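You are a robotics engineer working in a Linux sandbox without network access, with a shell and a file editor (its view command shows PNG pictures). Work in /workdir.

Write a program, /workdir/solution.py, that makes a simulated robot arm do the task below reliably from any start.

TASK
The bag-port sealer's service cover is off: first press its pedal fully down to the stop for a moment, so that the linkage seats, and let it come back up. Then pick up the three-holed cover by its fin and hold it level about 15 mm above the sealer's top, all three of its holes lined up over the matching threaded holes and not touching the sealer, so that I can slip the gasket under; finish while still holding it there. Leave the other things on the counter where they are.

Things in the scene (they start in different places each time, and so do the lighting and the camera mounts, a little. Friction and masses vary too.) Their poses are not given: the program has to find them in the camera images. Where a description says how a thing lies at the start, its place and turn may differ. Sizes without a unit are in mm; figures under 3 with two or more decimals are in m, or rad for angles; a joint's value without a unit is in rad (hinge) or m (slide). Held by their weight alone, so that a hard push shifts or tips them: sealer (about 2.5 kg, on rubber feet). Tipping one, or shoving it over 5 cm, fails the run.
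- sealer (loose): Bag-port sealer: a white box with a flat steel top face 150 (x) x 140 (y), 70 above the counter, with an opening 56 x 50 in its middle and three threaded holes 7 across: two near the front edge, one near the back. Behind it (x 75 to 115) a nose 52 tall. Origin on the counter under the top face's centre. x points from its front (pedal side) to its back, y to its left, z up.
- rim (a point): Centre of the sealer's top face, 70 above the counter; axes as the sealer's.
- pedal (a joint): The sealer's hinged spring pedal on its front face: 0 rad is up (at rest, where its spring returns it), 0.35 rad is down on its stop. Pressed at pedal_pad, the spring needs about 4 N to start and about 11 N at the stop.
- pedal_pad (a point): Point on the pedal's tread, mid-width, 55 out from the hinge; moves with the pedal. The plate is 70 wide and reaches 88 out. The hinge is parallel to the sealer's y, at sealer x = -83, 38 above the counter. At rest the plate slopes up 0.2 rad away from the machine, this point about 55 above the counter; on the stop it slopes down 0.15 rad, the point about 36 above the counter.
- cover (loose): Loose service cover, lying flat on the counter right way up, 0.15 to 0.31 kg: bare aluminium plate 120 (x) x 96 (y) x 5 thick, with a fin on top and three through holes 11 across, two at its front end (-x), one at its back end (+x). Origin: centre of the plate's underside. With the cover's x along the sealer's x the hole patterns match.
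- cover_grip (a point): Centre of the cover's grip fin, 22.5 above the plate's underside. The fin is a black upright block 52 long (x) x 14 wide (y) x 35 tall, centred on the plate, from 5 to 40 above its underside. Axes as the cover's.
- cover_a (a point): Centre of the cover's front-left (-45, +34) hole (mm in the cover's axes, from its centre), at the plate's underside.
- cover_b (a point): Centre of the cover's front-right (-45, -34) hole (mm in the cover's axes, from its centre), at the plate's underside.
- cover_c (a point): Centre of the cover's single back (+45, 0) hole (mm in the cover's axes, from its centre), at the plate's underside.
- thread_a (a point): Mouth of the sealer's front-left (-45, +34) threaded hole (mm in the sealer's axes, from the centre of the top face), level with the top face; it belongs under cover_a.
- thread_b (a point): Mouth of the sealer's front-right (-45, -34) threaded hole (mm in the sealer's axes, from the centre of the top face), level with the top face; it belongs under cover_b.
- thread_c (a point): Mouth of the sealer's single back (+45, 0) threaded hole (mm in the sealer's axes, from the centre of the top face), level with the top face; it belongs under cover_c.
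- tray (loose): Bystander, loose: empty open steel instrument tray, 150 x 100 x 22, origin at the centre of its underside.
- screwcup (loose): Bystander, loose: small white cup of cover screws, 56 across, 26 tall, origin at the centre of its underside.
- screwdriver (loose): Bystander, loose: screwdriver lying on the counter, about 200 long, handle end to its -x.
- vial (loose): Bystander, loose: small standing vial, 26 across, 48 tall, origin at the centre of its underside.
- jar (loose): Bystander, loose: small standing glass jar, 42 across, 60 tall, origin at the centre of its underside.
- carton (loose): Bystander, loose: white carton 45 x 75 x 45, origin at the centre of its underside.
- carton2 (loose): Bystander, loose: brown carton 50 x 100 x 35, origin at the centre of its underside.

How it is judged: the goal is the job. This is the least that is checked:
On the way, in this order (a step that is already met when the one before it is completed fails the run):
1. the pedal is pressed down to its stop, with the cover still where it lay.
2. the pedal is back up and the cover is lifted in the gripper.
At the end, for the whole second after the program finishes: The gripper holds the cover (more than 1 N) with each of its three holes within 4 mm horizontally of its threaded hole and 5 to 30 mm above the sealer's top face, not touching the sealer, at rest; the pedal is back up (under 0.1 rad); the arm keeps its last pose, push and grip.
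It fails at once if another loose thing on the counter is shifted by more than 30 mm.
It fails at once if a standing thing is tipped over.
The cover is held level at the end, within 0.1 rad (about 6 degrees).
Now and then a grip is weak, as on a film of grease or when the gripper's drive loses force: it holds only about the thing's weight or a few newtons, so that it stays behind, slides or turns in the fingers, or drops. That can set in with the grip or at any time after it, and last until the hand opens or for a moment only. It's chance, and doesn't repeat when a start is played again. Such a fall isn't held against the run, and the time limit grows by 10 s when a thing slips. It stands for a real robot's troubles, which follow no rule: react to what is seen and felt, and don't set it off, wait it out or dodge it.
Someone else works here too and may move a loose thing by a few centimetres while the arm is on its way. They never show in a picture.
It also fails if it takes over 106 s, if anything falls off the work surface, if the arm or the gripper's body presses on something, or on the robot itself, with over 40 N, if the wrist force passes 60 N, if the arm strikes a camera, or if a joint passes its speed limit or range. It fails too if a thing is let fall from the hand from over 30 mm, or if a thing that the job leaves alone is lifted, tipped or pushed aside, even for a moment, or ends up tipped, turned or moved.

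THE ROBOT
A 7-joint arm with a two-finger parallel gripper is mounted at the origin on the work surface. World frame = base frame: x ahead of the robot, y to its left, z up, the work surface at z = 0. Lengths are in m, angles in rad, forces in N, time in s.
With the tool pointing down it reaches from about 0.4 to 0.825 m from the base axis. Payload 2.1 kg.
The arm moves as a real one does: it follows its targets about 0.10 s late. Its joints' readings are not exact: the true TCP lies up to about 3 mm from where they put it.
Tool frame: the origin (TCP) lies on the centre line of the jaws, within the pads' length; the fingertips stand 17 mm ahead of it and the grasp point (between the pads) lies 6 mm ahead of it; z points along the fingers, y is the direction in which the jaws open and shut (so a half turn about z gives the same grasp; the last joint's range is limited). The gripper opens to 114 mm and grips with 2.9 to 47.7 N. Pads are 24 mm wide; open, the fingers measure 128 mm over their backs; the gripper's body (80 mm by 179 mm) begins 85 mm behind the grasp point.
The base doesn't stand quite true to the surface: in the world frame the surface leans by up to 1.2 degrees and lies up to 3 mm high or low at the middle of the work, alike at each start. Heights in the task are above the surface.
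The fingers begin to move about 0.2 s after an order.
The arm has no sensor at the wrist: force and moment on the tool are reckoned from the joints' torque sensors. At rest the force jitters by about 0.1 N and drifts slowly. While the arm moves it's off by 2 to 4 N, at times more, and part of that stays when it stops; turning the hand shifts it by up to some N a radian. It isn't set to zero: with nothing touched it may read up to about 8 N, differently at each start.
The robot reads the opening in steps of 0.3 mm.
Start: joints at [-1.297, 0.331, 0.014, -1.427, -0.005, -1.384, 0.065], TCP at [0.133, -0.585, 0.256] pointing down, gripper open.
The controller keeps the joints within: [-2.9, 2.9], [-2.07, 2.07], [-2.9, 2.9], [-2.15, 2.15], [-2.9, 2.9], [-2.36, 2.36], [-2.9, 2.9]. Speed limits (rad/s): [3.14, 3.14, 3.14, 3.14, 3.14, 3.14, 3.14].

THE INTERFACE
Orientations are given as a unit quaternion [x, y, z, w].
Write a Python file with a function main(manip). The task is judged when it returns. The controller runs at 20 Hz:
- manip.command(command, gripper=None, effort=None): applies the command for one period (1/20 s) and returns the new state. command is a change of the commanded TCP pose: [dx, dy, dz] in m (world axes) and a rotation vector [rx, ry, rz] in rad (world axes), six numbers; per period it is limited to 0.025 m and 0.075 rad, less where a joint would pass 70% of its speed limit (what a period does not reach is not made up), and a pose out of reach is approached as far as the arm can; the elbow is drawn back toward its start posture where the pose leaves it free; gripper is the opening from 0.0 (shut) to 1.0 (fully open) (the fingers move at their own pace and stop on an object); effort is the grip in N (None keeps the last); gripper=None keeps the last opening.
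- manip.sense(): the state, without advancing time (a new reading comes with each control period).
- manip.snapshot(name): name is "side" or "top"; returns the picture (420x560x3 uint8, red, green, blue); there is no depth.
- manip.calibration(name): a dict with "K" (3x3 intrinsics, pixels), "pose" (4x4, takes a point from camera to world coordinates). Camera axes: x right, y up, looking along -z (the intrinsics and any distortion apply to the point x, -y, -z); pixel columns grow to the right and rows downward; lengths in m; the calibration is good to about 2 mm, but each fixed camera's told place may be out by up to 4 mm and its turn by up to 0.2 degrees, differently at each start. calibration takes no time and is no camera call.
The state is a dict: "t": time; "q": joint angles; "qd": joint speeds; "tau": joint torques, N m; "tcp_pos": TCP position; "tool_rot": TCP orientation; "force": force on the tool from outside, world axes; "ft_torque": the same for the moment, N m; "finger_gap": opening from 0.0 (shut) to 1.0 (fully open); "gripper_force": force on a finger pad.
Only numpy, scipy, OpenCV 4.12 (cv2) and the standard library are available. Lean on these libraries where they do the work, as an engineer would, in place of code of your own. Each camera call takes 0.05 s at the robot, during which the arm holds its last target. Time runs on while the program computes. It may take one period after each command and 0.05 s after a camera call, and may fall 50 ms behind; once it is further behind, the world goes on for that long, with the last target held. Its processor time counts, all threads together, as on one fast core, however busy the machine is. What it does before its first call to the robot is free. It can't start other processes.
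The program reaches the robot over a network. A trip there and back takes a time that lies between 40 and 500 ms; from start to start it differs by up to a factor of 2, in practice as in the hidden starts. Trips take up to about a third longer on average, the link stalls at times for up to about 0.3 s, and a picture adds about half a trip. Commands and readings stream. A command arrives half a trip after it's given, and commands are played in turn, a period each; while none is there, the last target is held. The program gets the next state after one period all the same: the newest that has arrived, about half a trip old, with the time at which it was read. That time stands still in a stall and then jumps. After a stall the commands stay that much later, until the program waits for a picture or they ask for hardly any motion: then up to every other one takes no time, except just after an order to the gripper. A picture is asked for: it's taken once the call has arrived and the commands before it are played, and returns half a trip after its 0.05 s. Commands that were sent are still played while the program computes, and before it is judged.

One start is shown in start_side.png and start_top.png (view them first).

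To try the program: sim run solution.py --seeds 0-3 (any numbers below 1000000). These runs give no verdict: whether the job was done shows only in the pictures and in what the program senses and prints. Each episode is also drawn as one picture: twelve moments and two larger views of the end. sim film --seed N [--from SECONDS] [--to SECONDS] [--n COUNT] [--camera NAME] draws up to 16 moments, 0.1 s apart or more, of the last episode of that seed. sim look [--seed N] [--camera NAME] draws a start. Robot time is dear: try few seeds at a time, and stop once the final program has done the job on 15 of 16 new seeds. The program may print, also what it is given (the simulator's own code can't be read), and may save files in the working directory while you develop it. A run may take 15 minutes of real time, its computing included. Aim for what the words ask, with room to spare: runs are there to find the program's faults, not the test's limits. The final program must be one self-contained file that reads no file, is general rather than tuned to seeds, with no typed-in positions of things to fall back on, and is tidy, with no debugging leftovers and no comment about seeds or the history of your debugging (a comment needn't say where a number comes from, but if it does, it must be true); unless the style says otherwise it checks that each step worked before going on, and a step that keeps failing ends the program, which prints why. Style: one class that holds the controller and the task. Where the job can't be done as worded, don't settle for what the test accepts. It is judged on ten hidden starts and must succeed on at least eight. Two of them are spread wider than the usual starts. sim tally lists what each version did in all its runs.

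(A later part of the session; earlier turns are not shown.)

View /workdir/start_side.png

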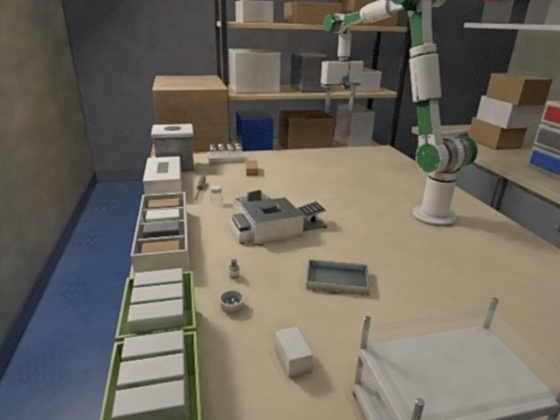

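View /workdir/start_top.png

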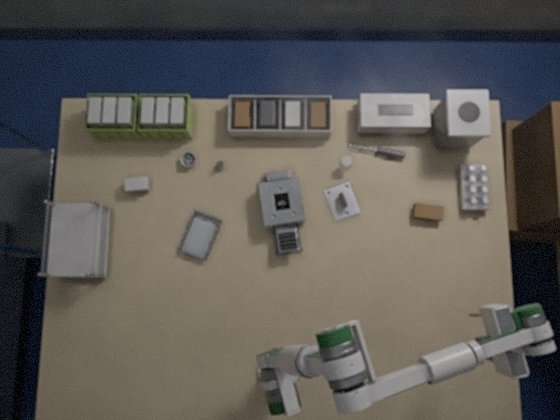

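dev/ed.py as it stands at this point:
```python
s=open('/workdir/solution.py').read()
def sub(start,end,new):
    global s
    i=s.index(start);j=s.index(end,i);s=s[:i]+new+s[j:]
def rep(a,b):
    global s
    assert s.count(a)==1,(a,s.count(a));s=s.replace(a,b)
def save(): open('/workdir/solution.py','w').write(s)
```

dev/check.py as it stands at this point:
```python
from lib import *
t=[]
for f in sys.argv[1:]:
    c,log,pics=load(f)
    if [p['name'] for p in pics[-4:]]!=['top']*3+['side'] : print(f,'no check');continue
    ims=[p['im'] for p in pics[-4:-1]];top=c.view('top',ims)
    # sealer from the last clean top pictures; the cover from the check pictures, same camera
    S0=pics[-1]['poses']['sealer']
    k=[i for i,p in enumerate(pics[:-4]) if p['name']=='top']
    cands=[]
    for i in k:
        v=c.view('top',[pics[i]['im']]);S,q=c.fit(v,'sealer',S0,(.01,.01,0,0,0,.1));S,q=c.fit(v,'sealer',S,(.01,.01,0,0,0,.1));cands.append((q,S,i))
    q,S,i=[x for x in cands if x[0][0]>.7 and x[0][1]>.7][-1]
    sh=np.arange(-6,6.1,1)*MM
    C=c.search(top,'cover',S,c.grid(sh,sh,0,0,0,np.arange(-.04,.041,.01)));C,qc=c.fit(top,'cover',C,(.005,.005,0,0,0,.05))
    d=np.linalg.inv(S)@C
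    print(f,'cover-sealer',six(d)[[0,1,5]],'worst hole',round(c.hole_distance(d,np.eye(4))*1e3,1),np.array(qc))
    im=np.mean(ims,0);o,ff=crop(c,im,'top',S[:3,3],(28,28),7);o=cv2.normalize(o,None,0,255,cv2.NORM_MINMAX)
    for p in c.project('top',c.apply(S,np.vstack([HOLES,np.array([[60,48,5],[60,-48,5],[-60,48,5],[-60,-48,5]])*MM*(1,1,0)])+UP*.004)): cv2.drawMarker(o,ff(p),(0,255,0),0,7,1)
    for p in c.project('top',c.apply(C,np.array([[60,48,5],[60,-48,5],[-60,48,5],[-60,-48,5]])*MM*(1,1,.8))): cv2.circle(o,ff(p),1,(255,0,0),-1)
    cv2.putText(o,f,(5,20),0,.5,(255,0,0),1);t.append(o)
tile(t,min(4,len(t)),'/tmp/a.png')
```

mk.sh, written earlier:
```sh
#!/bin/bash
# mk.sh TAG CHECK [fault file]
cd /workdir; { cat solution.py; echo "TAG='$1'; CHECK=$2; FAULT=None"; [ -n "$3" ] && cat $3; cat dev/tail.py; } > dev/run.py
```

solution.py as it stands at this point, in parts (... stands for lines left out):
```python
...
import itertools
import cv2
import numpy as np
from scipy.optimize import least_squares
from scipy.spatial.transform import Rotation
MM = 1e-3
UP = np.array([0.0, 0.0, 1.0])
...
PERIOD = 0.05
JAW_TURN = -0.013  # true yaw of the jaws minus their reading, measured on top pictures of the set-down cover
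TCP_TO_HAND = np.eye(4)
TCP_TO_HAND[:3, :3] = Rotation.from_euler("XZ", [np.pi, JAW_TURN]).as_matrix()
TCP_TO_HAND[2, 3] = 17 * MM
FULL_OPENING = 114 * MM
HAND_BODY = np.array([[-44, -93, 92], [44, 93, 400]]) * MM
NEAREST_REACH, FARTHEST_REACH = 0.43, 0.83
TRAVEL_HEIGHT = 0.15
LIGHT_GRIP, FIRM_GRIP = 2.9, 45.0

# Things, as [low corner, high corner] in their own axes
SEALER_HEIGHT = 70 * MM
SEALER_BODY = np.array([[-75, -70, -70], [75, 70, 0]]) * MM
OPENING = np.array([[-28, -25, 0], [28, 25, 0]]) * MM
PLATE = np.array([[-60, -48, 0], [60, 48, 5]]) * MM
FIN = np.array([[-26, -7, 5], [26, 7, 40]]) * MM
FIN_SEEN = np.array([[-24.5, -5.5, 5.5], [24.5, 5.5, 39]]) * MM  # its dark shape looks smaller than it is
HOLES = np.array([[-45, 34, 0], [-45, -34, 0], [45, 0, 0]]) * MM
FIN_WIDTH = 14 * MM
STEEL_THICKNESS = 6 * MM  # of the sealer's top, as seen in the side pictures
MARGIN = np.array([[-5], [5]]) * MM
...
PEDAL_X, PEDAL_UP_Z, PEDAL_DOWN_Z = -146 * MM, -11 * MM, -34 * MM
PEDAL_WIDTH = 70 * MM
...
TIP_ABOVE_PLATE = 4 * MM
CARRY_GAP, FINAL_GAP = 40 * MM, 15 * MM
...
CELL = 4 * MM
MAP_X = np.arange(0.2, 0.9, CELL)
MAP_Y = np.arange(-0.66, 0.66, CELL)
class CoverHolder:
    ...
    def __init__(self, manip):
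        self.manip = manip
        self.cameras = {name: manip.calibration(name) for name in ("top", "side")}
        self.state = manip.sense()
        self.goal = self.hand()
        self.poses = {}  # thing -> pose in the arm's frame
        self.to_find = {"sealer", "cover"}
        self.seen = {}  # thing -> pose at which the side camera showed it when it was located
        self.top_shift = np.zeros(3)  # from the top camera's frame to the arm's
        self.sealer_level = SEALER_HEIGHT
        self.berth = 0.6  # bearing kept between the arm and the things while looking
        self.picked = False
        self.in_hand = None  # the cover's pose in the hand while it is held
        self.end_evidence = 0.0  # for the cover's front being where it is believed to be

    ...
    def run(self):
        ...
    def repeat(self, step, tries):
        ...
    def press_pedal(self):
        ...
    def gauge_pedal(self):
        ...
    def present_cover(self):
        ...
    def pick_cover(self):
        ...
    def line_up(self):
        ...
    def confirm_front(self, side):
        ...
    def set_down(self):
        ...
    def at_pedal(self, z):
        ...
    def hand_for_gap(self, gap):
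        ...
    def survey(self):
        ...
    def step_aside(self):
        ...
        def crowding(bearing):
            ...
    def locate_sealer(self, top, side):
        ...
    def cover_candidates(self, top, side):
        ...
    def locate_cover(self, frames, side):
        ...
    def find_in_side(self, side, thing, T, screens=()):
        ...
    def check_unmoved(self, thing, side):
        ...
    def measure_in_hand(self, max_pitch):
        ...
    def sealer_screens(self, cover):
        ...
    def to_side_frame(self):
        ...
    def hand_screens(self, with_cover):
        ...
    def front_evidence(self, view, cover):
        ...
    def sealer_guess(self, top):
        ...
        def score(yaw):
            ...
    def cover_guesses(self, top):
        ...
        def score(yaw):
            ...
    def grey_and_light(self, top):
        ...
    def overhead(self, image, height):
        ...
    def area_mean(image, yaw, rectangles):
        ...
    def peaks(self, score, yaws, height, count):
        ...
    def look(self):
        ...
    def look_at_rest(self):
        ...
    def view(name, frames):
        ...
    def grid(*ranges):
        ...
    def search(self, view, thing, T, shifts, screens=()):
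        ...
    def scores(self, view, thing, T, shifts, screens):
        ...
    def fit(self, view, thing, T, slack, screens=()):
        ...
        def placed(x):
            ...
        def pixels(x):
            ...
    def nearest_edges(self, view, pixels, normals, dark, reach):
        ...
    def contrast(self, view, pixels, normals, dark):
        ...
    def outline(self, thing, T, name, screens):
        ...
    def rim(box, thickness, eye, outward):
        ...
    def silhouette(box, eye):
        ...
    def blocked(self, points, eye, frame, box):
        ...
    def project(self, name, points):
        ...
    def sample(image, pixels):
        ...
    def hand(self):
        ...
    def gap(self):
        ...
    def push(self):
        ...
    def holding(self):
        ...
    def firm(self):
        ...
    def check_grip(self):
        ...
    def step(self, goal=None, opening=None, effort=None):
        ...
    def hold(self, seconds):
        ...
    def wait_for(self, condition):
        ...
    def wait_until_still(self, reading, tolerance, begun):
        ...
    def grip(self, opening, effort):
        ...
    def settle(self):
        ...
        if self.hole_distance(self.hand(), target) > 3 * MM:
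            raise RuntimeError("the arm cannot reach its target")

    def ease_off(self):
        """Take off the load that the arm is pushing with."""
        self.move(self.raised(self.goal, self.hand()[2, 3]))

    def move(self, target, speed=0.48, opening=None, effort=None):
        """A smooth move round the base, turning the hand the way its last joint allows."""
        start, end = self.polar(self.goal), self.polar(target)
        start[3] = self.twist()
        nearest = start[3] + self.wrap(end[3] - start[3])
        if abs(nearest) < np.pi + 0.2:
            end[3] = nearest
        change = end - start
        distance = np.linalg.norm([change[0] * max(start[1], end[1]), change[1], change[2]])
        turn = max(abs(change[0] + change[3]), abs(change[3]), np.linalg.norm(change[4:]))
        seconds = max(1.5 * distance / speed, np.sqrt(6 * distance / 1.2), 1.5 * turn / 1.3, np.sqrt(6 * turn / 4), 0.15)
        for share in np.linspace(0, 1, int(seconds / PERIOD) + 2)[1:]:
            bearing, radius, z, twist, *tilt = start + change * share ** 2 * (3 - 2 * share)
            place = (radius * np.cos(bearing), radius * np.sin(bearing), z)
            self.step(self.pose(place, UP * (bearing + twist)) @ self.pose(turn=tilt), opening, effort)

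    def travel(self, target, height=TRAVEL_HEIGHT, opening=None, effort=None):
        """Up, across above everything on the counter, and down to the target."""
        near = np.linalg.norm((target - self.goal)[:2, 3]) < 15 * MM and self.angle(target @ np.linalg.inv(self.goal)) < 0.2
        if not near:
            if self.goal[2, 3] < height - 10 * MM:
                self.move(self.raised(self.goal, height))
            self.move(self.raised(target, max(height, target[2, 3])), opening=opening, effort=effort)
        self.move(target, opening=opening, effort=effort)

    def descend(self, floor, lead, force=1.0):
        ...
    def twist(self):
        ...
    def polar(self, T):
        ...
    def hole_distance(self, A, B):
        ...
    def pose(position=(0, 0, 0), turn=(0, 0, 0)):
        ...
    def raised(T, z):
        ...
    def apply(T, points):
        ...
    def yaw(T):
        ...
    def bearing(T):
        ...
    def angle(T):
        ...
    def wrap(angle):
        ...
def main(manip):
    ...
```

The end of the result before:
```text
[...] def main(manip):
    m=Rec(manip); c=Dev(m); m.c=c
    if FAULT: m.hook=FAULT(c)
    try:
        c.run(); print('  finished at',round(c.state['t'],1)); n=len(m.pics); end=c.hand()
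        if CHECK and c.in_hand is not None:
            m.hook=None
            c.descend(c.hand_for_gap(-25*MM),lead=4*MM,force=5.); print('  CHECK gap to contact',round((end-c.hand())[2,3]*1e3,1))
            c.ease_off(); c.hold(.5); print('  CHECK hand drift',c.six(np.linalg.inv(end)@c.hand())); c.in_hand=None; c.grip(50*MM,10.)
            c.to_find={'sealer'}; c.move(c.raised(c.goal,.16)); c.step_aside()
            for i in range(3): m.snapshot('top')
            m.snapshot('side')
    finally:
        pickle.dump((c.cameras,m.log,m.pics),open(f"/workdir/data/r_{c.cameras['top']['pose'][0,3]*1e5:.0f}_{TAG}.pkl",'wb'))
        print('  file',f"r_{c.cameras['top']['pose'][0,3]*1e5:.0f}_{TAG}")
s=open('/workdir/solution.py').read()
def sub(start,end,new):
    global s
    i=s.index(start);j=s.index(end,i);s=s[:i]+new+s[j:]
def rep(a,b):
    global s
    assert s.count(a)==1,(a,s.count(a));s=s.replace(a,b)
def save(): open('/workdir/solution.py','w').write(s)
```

```bash
cd /workdir && sed -n 290,545p solution.py
```

```text
        self.to_find.remove("sealer")

    def cover_candidates(self, top, side):
        """Places where the cover may lie, each as (rating, pose in the top view, pose in the side view)."""
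        guesses = self.cover_guesses(top)
        if self.picked:  # it may have been dropped on the sealer
            slides = np.arange(-84, 85, 4) * MM
            start = self.pose(self.poses["sealer"][:3, 3] - self.top_shift, UP * self.yaw(self.poses["cover"]))
            guesses.append(self.search(top, "cover", start, self.grid(slides, slides, 0, 0, 0, np.arange(-0.56, 0.57, 0.08))))
        for guess in guesses:
            cover, (fin, plate) = self.fit(top, "cover", guess, (0.01, 0.01, 0, 0, 0, 0.1))
            screens = self.hand_screens(with_cover=False) + self.sealer_screens(cover)
            seen, (side_fin, side_plate) = self.find_in_side(side, "cover", cover, screens)
            holes = min(abs(self.front_evidence(top, cover)) / 4, 1)
            yield plate + side_fin + (fin + side_plate) / 2 + holes, cover, seen

    def locate_cover(self, frames, side):
        top = self.view("top", frames)
        rating, cover, seen = max(self.cover_candidates(top, side), key=lambda candidate: candidate[0])
        if rating < 2.45:
            self.berth += 0.3
            raise RuntimeError("the cover is not to be seen lying flat")

        evidence = self.front_evidence(top, cover)
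        while abs(evidence) < 2.5 and len(frames) < 5:
            frames.append(self.manip.snapshot("top"))
            evidence = self.front_evidence(self.view("top", frames), cover)
        half_turn = self.pose(turn=UP * np.pi * (evidence < 0))
        self.end_evidence = abs(evidence)
        self.poses["cover"] = self.pose(self.top_shift) @ cover @ half_turn
        self.seen["cover"] = seen @ half_turn
        self.to_find.remove("cover")

    def find_in_side(self, side, thing, T, screens=()):
        """The pose at which the side camera, with its own error, shows a thing known to be at T."""
        right, up = self.cameras["side"]["pose"][:3, :2].T @ T[:3, :3]
        steps = np.arange(-18, 19, 2) * MM
        shifts = [np.r_[a * right + b * up, 0, 0, 0] for a in steps for b in steps]
        T = self.search(side, thing, T, np.array(shifts), screens)
        return self.fit(side, thing, T, (0.004, 0.004, 0.004, 0.015, 0.01, 0.008), screens)

    def check_unmoved(self, thing, side):
        """A thing has been moved if some other place on the counter explains the picture better."""
        seen = self.seen[thing]
        screens = self.hand_screens(with_cover=True)
        if thing == "cover":
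            screens += self.sealer_screens(seen)
        slides = np.arange(-54, 55, 3) * MM
        shifts = self.grid(slides, slides, 0, 0, 0, np.arange(-0.3, 0.31, 0.06))
        scores = self.scores(side, thing, seen, shifts, screens)
        near = np.hypot(shifts[:, 0], shifts[:, 1]) + 0.06 * np.abs(shifts[:, 5]) < 7 * MM
        if scores.max() > 1.1 * scores[near].max():
            self.to_find.add(thing)
            raise RuntimeError(f"the {thing} has been moved")

    def measure_in_hand(self, max_pitch):
        """Where the cover sits between the jaws, which leave it free to slide and to pitch."""
        side = self.look_at_rest()
        hand = self.to_side_frame() @ self.hand()
        screens = self.hand_screens(with_cover=False)
        shifts = self.grid(np.arange(-28, 29, 2) * MM, 0, np.arange(-26, 13, 2) * MM, 0, np.arange(-0.4, 0.41, 0.08), 0)
        cover = self.search(side, "cover", hand @ self.in_hand, shifts, screens)
        cover, (fin, plate) = self.fit(side, "cover", cover, (0.005, 0, 0.005, 0, 0.02, 0), screens)
        pitched = np.linalg.inv(hand) @ cover
        self.check_unmoved("sealer", side)
        along, _, below = pitched[:3, 3]
        if fin + plate < 0.9 or abs(along) > 25 * MM or below < -20 * MM or self.angle(pitched) > max_pitch:
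            self.in_hand = pitched
            self.set_down()
            raise RuntimeError("the cover sits badly in the fingers")
        # It was picked up lying flat, so a slight pitch is the picture's error.
        cover, _ = self.fit(side, "cover", hand @ self.pose(pitched[:3, 3]), (0.005, 0, 0.005, 0, 0, 0), screens)
        self.state = self.manip.sense()
        self.check_grip()
        if not self.firm():
            self.set_down()
            raise RuntimeError("the grip has gone weak")
        return side, np.linalg.inv(hand) @ cover

    def sealer_screens(self, cover):
        """The sealer as something that may block the side camera's view of a cover on the counter."""
        if cover[2, 3] > SEALER_HEIGHT / 2:
            return []
        return [(self.seen["sealer"], SEALER_BODY + MARGIN)]

    def to_side_frame(self):
        """Takes a pose near the sealer from the arm's frame to where the side camera shows it."""
        return self.pose((self.seen["sealer"] - self.poses["sealer"])[:3, 3])

    def hand_screens(self, with_cover):
        """Boxes that move with the hand and may block the side camera's view."""
        hand = self.to_side_frame() @ self.hand()
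        half = self.gap() / 2 + 14 * MM
        screens = [(hand, HAND_BODY), (hand, np.array([[-17 * MM, -half, -3 * MM], [17 * MM, half, 0.1]]))]
        if with_cover and self.in_hand is not None:
            screens += [(hand @ self.in_hand, box + MARGIN) for box in (PLATE, FIN)]
        return screens

    def front_evidence(self, view, cover):
        """Log ratio of how clearly the holes show as posed, against a half turn of the cover."""
        angles = np.arange(12) * np.pi / 6
        ring = np.c_[np.cos(angles), np.sin(angles), 0 * angles]
        pattern = np.vstack([ring * 2.5 * MM, ring * 10.5 * MM]) + UP * 4.5 * MM
        spots = np.array([HOLES, -HOLES])
        pixels = self.project(view["name"], self.apply(cover, spots[:, :, None] + pattern))
        tones = self.sample(view["tones"], pixels)
        inside = tones[:, :, :12] - np.median(tones[:, :, 12:], axis=2, keepdims=True)
        marks = np.log(np.sqrt((inside[..., 0] ** 2).mean(2) + inside[..., 1].mean(2) ** 2) + 1)
        if view["name"] == "side":  # the fingers and the fin hide the far holes
            marks = np.array([marks[0, [0, 2]], marks[1, [1, 2]]])
        return marks[0].sum() - marks[1].sum()

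    # ------------------------------------------- coarse search in the top view

    def sealer_guess(self, top):
        """A grey square with a dark opening, a grey nose and a dark-treaded pedal."""
        grey, light = (self.overhead(image, self.sealer_level) for image in self.grey_and_light(top))
        face = [(1, -72, 72, -67, 67), (-1, -33, 33, -30, 30)]
        beside = [(1, -75, 90, 78, 92), (1, -75, 90, -92, -78), (1, -130, -85, 55, 85), (1, -130, -85, -85, -55)]
        pedal_and_nose = [(1, -168, -90, -33, 33), (1, 80, 110, -40, 40)]

        def score(yaw):
            face_light = self.area_mean(light, yaw, face)
            opening = face_light - self.area_mean(light, yaw, [(1, -26, 26, -23, 23)])
            tread = face_light - self.area_mean(light, yaw, [(1, -160, -110, -27, 27)])
            return (self.area_mean(grey, yaw, face) - self.area_mean(grey, yaw, beside) + np.clip(opening, -1, 0.6)
                    + (self.area_mean(grey, yaw, pedal_and_nose) + np.clip(tread, -1, 0.4)) / 2)

        return self.peaks(score, np.radians(np.arange(-90, 91, 6)), self.sealer_level, 1)[0]

    def cover_guesses(self, top):
        """Grey rectangles of the plate's size with a dark bar in the middle."""
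        grey, light = self.grey_and_light(top)
        fin_light = self.overhead(light, 30 * MM)
        grey, light = (self.overhead(image, PLATE[1, 2]) for image in (grey, light))
        face = [(1, -57, 57, -45, 45), (-1, -34, 34, -18, 18)]
        around = [(1, -74, 74, -62, 62), (-1, -63, 63, -51, 51)]
        sealer_x, sealer_y = self.poses["sealer"][:2, 3]
        ruled_out = ((np.hypot(MAP_X[:, None] - sealer_x, MAP_Y - sealer_y) < 0.1)
                     | (np.hypot(MAP_X[:, None], MAP_Y) > FARTHEST_REACH))

        def score(yaw):
            fin = self.area_mean(light, yaw, face) - self.area_mean(fin_light, yaw, [(1, -24, 24, -6, 6)])
            return (self.area_mean(grey, yaw, face) - self.area_mean(grey, yaw, around)
                    + 1.5 * np.clip(fin, -1, 0.5) - 2 * ruled_out)

        return self.peaks(score, np.radians(np.arange(-90, 90, 6)), 0.0, 3)

    def grey_and_light(self, top):
        """Greyness (0 on the tan counter, sunlit or shaded, 1 on metal) and log brightness."""
        light, tan = top["tones"].transpose(2, 0, 1)
        tan = tan / (light + 10)
        grey = 1.7 - 2 * tan / np.median(self.overhead(tan, 0))
        return np.clip(grey, 0, 1), np.log(light + 10)

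    def overhead(self, image, height):
        x, y = np.meshgrid(MAP_X, MAP_Y, indexing="ij")
        return self.sample(image, self.project("top", np.dstack([x, y, np.full_like(x, height)])))

    @staticmethod
    def area_mean(image, yaw, rectangles):
        """Mean round every map cell over turned rectangles (sign, x0, x1, y0, y1), in mm."""
        cell = CELL / MM
        extents = np.abs(rectangles)
        n = int(np.hypot(extents[:, 1:3].max(1), extents[:, 3:].max(1)).max() / cell) + 1
        u, v = np.mgrid[-n:n + 1, -n:n + 1] * cell
        x, y = np.cos(yaw) * u + np.sin(yaw) * v, np.cos(yaw) * v - np.sin(yaw) * u
        kernel = sum(sign * np.clip(np.minimum(x - x0, x1 - x) / cell + 0.5, 0, 1)
                     * np.clip(np.minimum(y - y0, y1 - y) / cell + 0.5, 0, 1)
                     for sign, x0, x1, y0, y1 in rectangles)
        return cv2.filter2D(image, -1, (kernel / kernel.sum()).astype(np.float32))

    def peaks(self, score, yaws, height, count):
        scores = np.array([score(yaw) for yaw in yaws], np.float32)
        best = scores.max(0)
        found = []
        for _ in range(count):
            i, j = np.unravel_index(best.argmax(), best.shape)
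            found.append(self.pose((MAP_X[i], MAP_Y[j], height), UP * yaws[scores[:, i, j].argmax()]))
            cv2.circle(best, (int(j), int(i)), int(40 * MM / CELL), float(best.min()), -1)
        return found

    # ------------------------------------------------------------- edge fitting

    def look(self):
        picture = self.manip.snapshot("side")
        self.state = self.manip.sense()
        self.check_grip()
        return self.view("side", [picture])

    def look_at_rest(self):
        """The elbow creeps as long as commands come and jolts the hand when they stop."""
        for _ in range(4):
            side = self.look()
            if np.abs(self.state["qd"]).max() < 0.02 and self.hole_distance(self.hand(), self.goal) < 1.2 * MM:
                return side
        raise RuntimeError("the arm does not come to rest on its target")

    @staticmethod
    def view(name, frames):
        """Brightness and tan-ness (red minus blue) of the mean picture, and their slopes."""
        rgb = np.mean(frames, axis=0, dtype=np.float32)
        tones = np.dstack([rgb.mean(2), rgb[..., 0] - rgb[..., 2]])
        smooth = cv2.GaussianBlur(tones, (0, 0), 0.6)
        slopes = np.dstack([cv2.Sobel(smooth, -1, dx, 1 - dx, ksize=1, scale=0.5) for dx in (1, 0)])
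        return {"name": name, "tones": tones, "slopes": slopes}

    @staticmethod
    def grid(*ranges):
        """All combinations of shifts in x, y, z and turns about them."""
        return np.stack(np.meshgrid(*ranges), axis=-1).reshape(-1, 6)

    def search(self, view, thing, T, shifts, screens=()):
        best = shifts[self.scores(view, thing, T, shifts, screens).argmax()]
        return T @ self.pose(best[:3], best[3:])

    def scores(self, view, thing, T, shifts, screens):
        """How well a thing's outline meets the picture's edges after each shift in its own axes."""
        points, normals, dark, _, _ = self.outline(thing, T, view["name"], screens)
        turned = points @ Rotation.from_rotvec(shifts[:, 3:]).as_matrix().transpose(0, 2, 1)
        pixels = self.project(view["name"], self.apply(T, turned + shifts[:, None, :3]))
        contrast = self.contrast(view, pixels, normals, dark)
        return np.where(dark, 2 * contrast / (contrast + 12), contrast / (contrast + 5)).sum(1)

    def fit(self, view, thing, T, slack, screens=()):
        """Pull a thing's outline onto the picture's edges.

        slack is how far the pose may be out (x, y, z and three turns; 0 keeps one fixed).
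        Light shifts each edge as a whole, so each gets an offset of its own, within its doubt.
        Returns the pose and the shares of its dark and of its other edges that were found.
        """
        axes = np.diag(slack)[np.flatnonzero(slack)]

        def placed(x):
            shift = x @ axes
            return T @ self.pose(shift[:3], shift[3:])

        def pixels(x):
            return self.project(view["name"], self.apply(placed(x), points))

        x = np.zeros(len(axes))
        for reach in (2.5, 1.5, 1.5):
            points, normals, dark, doubt, line = self.outline(thing, placed(x), view["name"], screens)
            edges, weights = self.nearest_edges(view, pixels(x), normals, dark, reach)
            slopes = np.transpose([((pixels(x + 0.01 * unit) - pixels(x)) * normals).sum(1) / 0.01
                                   for unit in np.eye(len(x))])
            wanted = ((edges - pixels(x)) * normals).sum(1) + slopes @ x
            offsets = (line[:, None] == np.unique(line)) * np.hypot(0.25, doubt)[:, None]
            rows = np.hstack([slopes, offsets]) * weights[:, None] / 0.25
            A = np.vstack([rows, np.eye(rows.shape[1])])
            b = np.r_[wanted * weights / 0.25, np.zeros(rows.shape[1])]
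            start = np.r_[x, np.zeros(offsets.shape[1])]
            x = least_squares(lambda z: A @ z - b, start, lambda z: A.copy(), loss="soft_l1", ftol=1e-4).x[:len(x)]
        found = (np.abs(slopes @ x - wanted) < 0.9 + doubt / 2) & (weights > 0.3)
        return placed(x), [found[kind].sum() / max(kind.sum(), 4) for kind in (dark, ~dark)]
```

```bash
cd /workdir && python3 - <<'E'
import sys; sys.path.insert(0,'dev')
import ed
ed.rep("""            guesses.append(self.search(top, "cover", start, self.grid(slides, slides, 0, 0, 0, np.arange(-0.56, 0.57, 0.08))))
""","""            shifts = self.grid(slides, slides, 0, 0, 0, np.arange(-0.56, 0.57, 0.08))
            guesses.append(self.search(top, "cover", start, shifts))
""")
ed.rep("""        seconds = max(1.5 * distance / speed, np.sqrt(6 * distance / 1.2), 1.5 * turn / 1.3, np.sqrt(6 * turn / 4), 0.15)
""","""        seconds = max(0.15, 1.5 * distance / speed, np.sqrt(6 * distance / ACCELERATION),
                      1.5 * turn / TURN_SPEED, np.sqrt(6 * turn / TURN_ACCELERATION))
""")
ed.rep("""def move(self, target, speed=0.48,""","""def move(self, target, speed=SPEED,""")
ed.rep("""TRAVEL_HEIGHT = 0.15
""","""TRAVEL_HEIGHT = 0.15
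SPEED, ACCELERATION = 0.48, 1.2
TURN_SPEED, TURN_ACCELERATION = 1.3, 4.0
""")
ed.rep("""        near = np.linalg.norm((target - self.goal)[:2, 3]) < 15 * MM and self.angle(target @ np.linalg.inv(self.goal)) < 0.2
        if not near:
""","""        across = np.linalg.norm((target - self.goal)[:2, 3])
        if across >= 15 * MM or self.angle(target @ np.linalg.inv(self.goal)) >= 0.2:
""")
ed.rep("""        self.picked = False
""","""        self.picked = False  # whether the cover has been in the hand yet
""")
ed.rep("""        self.sealer_level = SEALER_HEIGHT
""","""        self.sealer_level = SEALER_HEIGHT  # of its top face in the arm's frame; felt at the pedal's stop
""")
ed.rep("""        if rating < 2.45:
""","""        if rating < 2.45:  # out of 4
""")
ed.save()
E
awk 'length>120{print FILENAME": "FNR}' solution.py; python3 -m py_compile solution.py; python3 -m pyflakes solution.py 2>&1 | head; md5sum solution.py
sim run solution.py --seeds 100-103
```

```text
8083eca847cae0f1c362f6bf75fa6bed  solution.py
seed 100: ran (52.25 s, 2.93 s of it while the program computed)
  peaks (forces smoothed over 0.04 s; joint_speed as a share of its limit): {'wrist_N': 25.66, 'joint_speed': 0.42}
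  printed:
    Done: the cover is held lined up over the sealer.
seed 101: ran (56.47 s, 2.81 s of it while the program computed)
  peaks (forces smoothed over 0.04 s; joint_speed as a share of its limit): {'wrist_N': 25.3, 'joint_speed': 0.25}
  printed:
    Done: the cover is held lined up over the sealer.
seed 102: ran (52.79 s, 3.02 s of it while the program computed)
  peaks (forces smoothed over 0.04 s; joint_speed as a share of its limit): {'wrist_N': 23.31, 'joint_speed': 0.22}; upsets: ['cover was moved 26 mm at 4.5 s']
  printed:
    Done: the cover is held lined up over the sealer.
seed 103: ran (56.77 s, 3.01 s of it while the program computed)
  peaks (forces smoothed over 0.04 s; joint_speed as a share of its limit): {'wrist_N': 21.75, 'joint_speed': 0.31}; upsets: ['cover was moved 18 mm at 6.3 s']
  printed:
    Done: the cover is held lined up over the sealer.
seed 100 drawn, picture: /workdir/pics/film_42_100.png
seed 101 drawn, picture: /workdir/pics/film_42_101.png
seed 102 drawn, picture: /workdir/pics/film_42_102.png
seed 103 drawn, picture: /workdir/pics/film_42_103.png
4 run
```

View /workdir/pics/film_42_100.png

View /workdir/pics/film_42_101.png

View /workdir/pics/film_42_102.png

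View /workdir/pics/film_42_103.png

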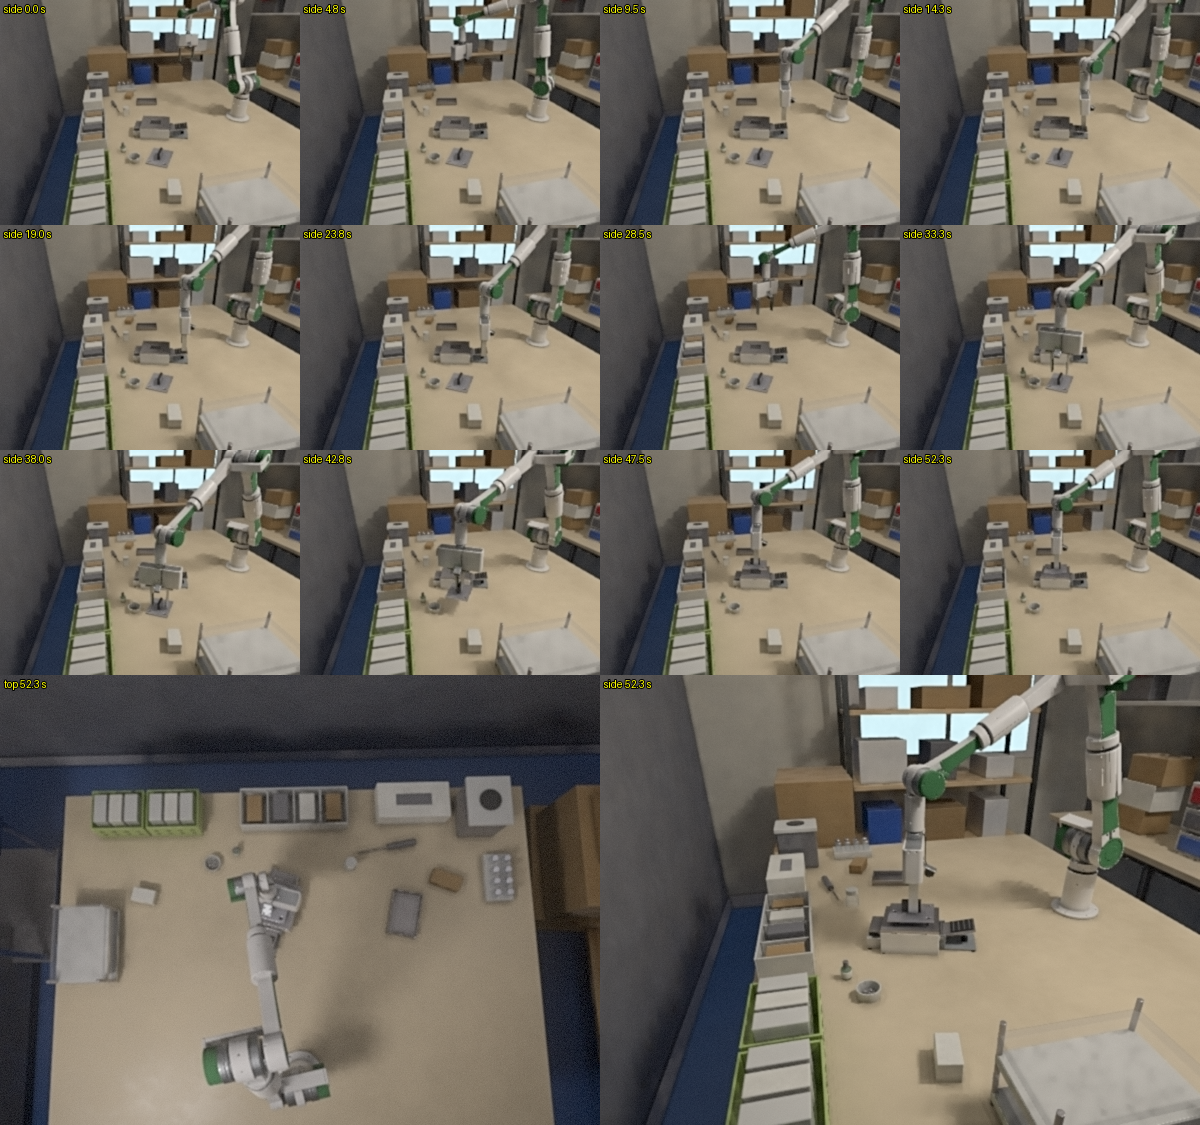

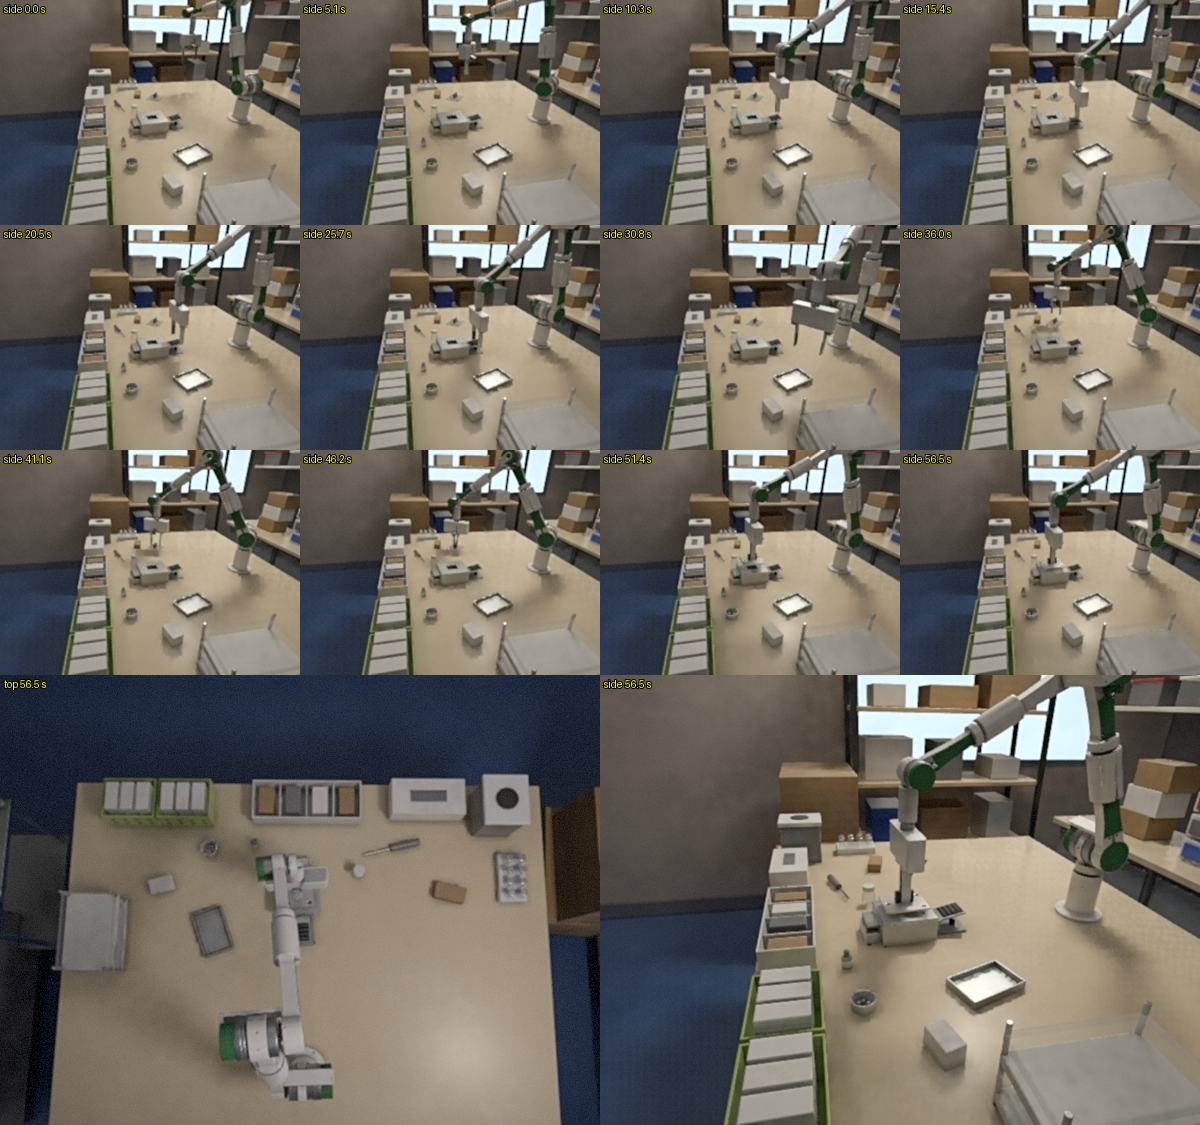

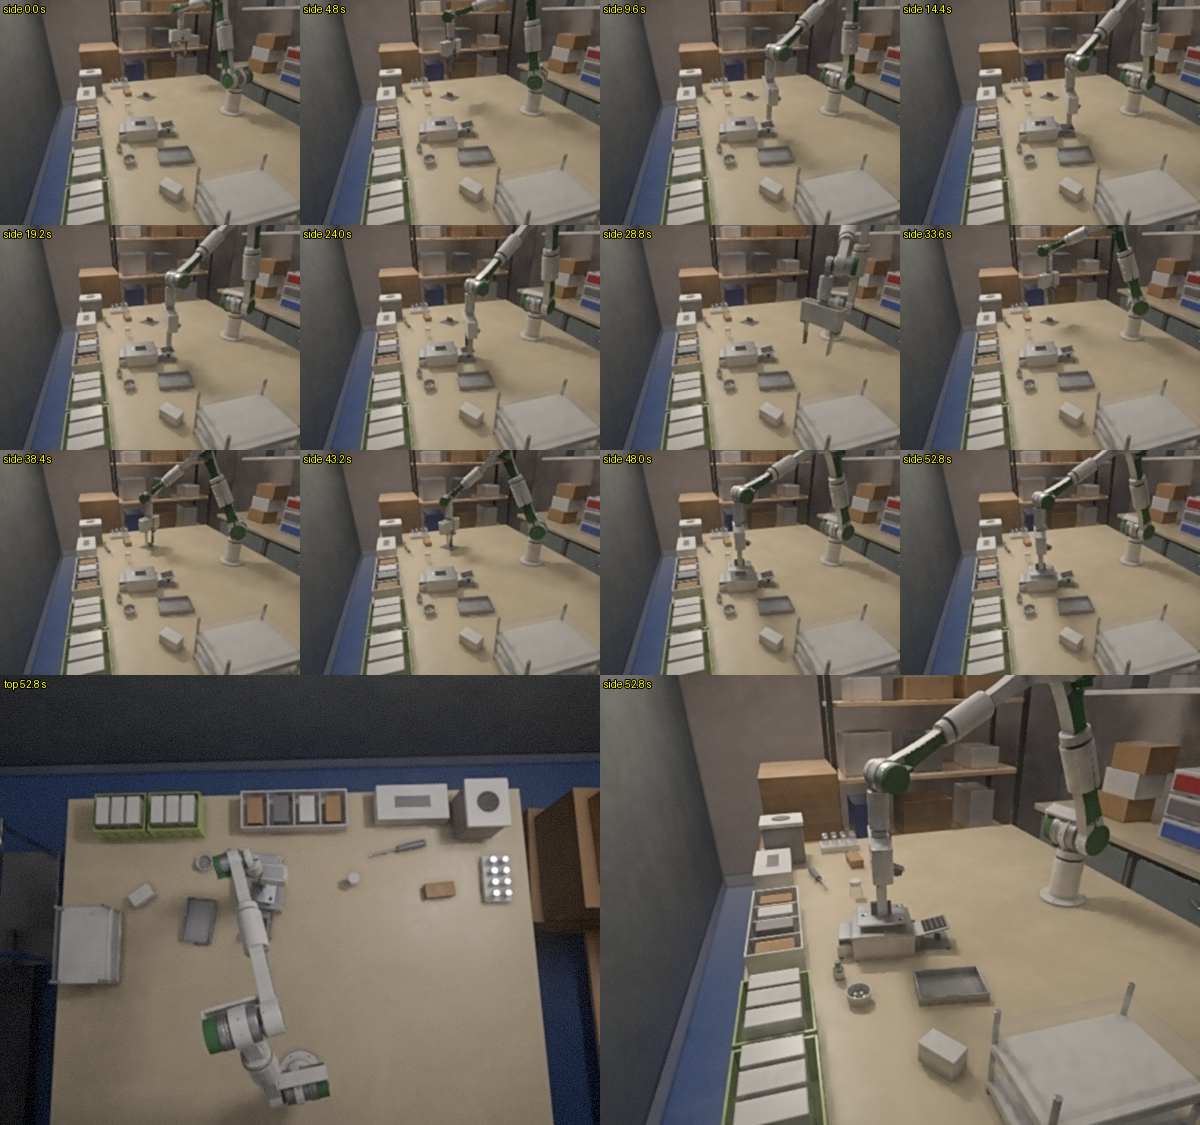

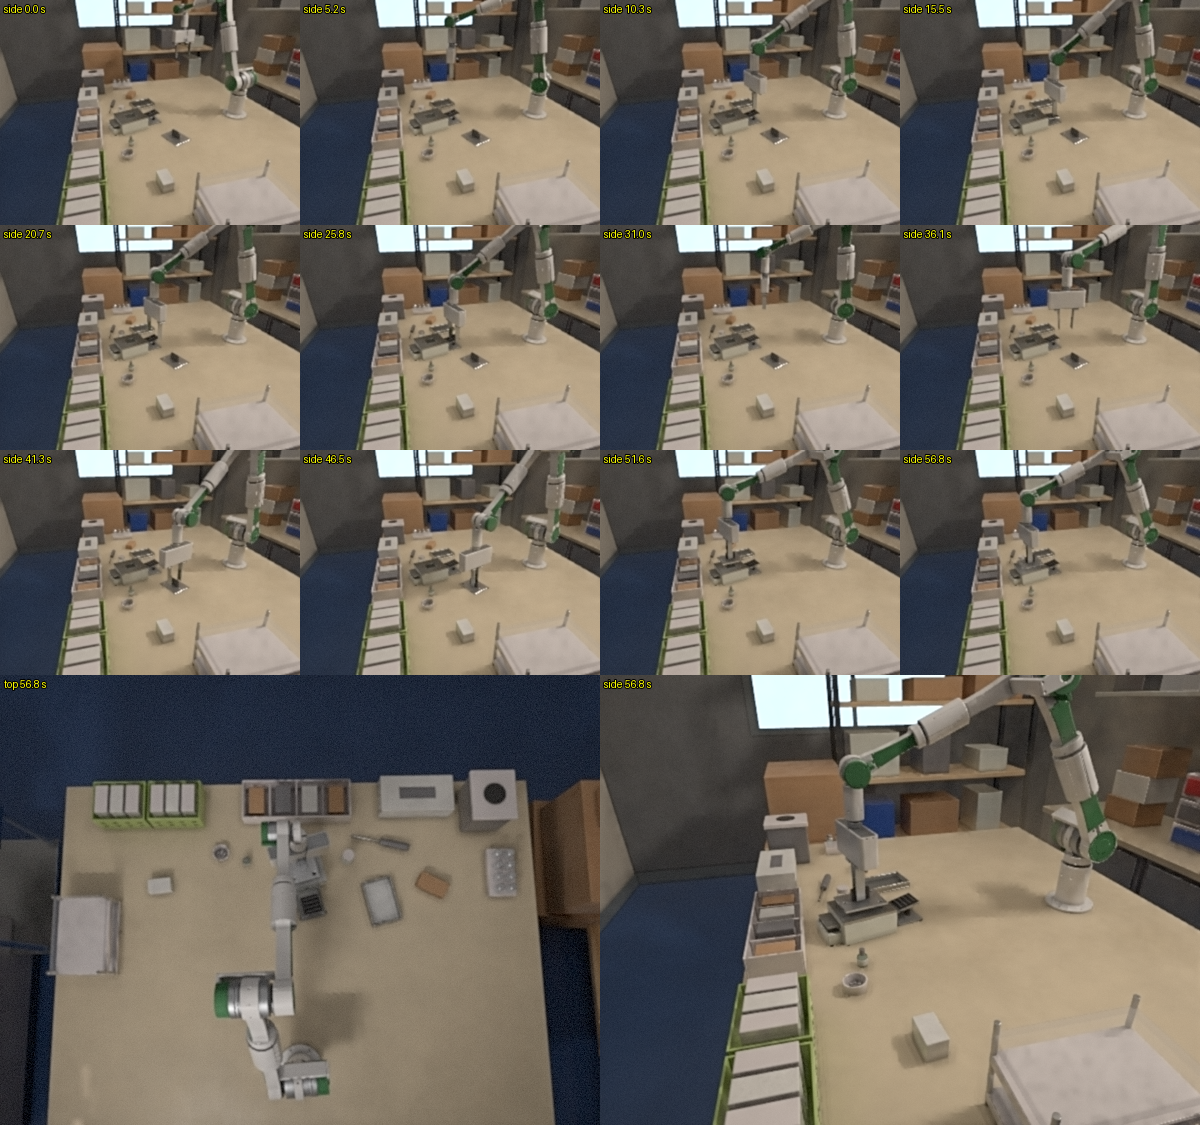

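```bash
cd /workdir && dev/mk.sh z 1 && sim run dev/run.py --seeds 104-107 2>&1 | tee /tmp/o.txt; python3 dev/check.py $(grep -o 'r_[0-9-]*_z' /tmp/o.txt)
```

```text
seed 104: ran (61.18 s, 3.08 s of it while the program computed)
  peaks (forces smoothed over 0.04 s; joint_speed as a share of its limit): {'wrist_N': 23.42, 'joint_speed': 0.4}
  printed:
      [16.7] pressed; level 67.8
      [26.9] gauged [0.87 3.3  0.  ] sealer [ 604.3   52.1   67.8    0.     0.  -257.7] side-top [ 3.4 -3.3  2.8 14.   3.5 11.3]
      [26.9] pick [  566.9   318.5     0.      0.      0.  -1122.7] twist -1.63
      [37.9] picked [-0.  -0.  -9.3  0.   0.   0. ] z 14.0
    44.7 s, present_cover: the arm does not come to rest on its target
      [48.9] in hand [  0.4 -10.7] pitch 44.0 q [1.   0.88]
      [48.9] front side 5.8 top 4.71
      [50.9] in hand [  0.1 -12.1] pitch 30.6 q [1.   0.97]
    Done: the cover is held lined up over the sealer.
      finished at 50.9
      CHECK gap to contact 13.5
      CHECK hand drift [  2.1   0.3 -14.4   1.6  -5.2   0.1]
      file r_28986_z
seed 105: ran (63.73 s, 3.52 s of it while the program computed)
  peaks (forces smoothed over 0.04 s; joint_speed as a share of its limit): {'wrist_N': 26.3, 'joint_speed': 0.33}; upsets: ['cover was moved 29 mm at 30.6 s']
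  printed:
      [17.7] pressed; level 67.3
      [27.5] gauged [-0.02 -6.62  0.  ] sealer [587.8 -24.5  67.3   0.    0.   -3.3] side-top [-7.   6.6  3.5 23.7 11.4 -1.1]
      [27.5] pick [ 545.8 -303.3    0.     0.     0.   392.7] twist 0.9
    33.4 s, present_cover: the cover has been moved
      [37.4] pick [ 575.6 -281.7    0.     0.     0.   389.8] twist 0.84
      [48.2] picked [-0.  -0.  -9.5  0.   0.   0. ] z 2.0
      [51.8] in hand [ -2.  -10.5] pitch -9.4 q [1.   0.97]
      [51.8] front side 2.37 top 2.91
      [53.7] in hand [-2.7 -9.6] pitch -3.3 q [1.   0.88]
    Done: the cover is held lined up over the sealer.
      finished at 53.7
      CHECK gap to contact 15.2
      CHECK hand drift [  0.3  -0.2 -15.5   0.   -0.1   1.6]
      file r_26078_z
seed 106: ran (57.43 s, 3.0 s of it while the program computed)
  peaks (forces smoothed over 0.04 s; joint_speed as a share of its limit): {'wrist_N': 25.17, 'joint_speed': 0.29}
  printed:
      [15.8] pressed; level 65.3
      [25.4] gauged [0.1  3.16 0.  ] sealer [618.  -62.6  65.3   0.    0.  -31.6] side-top [ 2.3 -2.7 -0.3  6.  26.2  6. ]
      [25.4] pick [ 477.7  369.     0.     0.     0.  2882.5] twist 2.22
      [38.7] picked [ -0.  -0. -10.   0.   0.   0.] z 16.2
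      [44.9] in hand [ -0.7 -11.5] pitch 54.3 q [0.78 0.91]
      [44.9] front side 2.86 top 9.49
      [47.4] in hand [ -1.2 -11.4] pitch -4.3 q [0.89 0.97]
    Done: the cover is held lined up over the sealer.
      finished at 47.4
      CHECK gap to contact 13.4
      CHECK hand drift [  0.2  -0.2 -13.9  -0.    0.7  -0.5]
      file r_26361_z
seed 107: ran (51.77 s, 3.04 s of it while the program computed)
  peaks (forces smoothed over 0.04 s; joint_speed as a share of its limit): {'wrist_N': 25.92, 'joint_speed': 0.2}
  printed:
      [14.9] pressed; level 67.0
      [24.2] gauged [-1.51  8.22  0.  ] sealer [564.2  36.1  67.    0.    0.  181.5] side-top [-0.5 -3.5 -2.2 40.5 -3.7  4.1]
      [24.2] pick [ 445.  -293.5    0.     0.     0.  -404.3] twist 0.18
      [35.6] picked [-0.  -0.  -9.4  0.   0.   0. ] z 1.9
      [39.8] in hand [  4.5 -12.6] pitch 19.7 q [1.   0.97]
      [39.8] front side 1.45 top 6.09
      [42.3] in hand [  4.3 -13. ] pitch 12.0 q [1. 1.]
    Done: the cover is held lined up over the sealer.
      finished at 42.3
      CHECK gap to contact 15.6
      CHECK hand drift [  1.1  -0.3 -16.1  -0.2  -2.9  -0.9]
      file r_25988_z
seed 104 drawn, picture: /workdir/pics/film_46_104.png
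seed 105 drawn, picture: /workdir/pics/film_46_105.png
seed 106 drawn, picture: /workdir/pics/film_46_106.png
seed 107 drawn, picture: /workdir/pics/film_46_107.png
4 run
r_28986_z cover-sealer [0.  1.9 4.1] worst hole 2.1 [1. 1.]
r_26078_z cover-sealer [-0.9 -1.4 -6.1] worst hole 1.9 [1. 1.]
r_26361_z cover-sealer [-0.4 -1.7 -8.2] worst hole 2.1 [1. 1.]
r_25988_z cover-sealer [-0.5 -0.2  0.7] worst hole 0.6 [1.   0.98]
```

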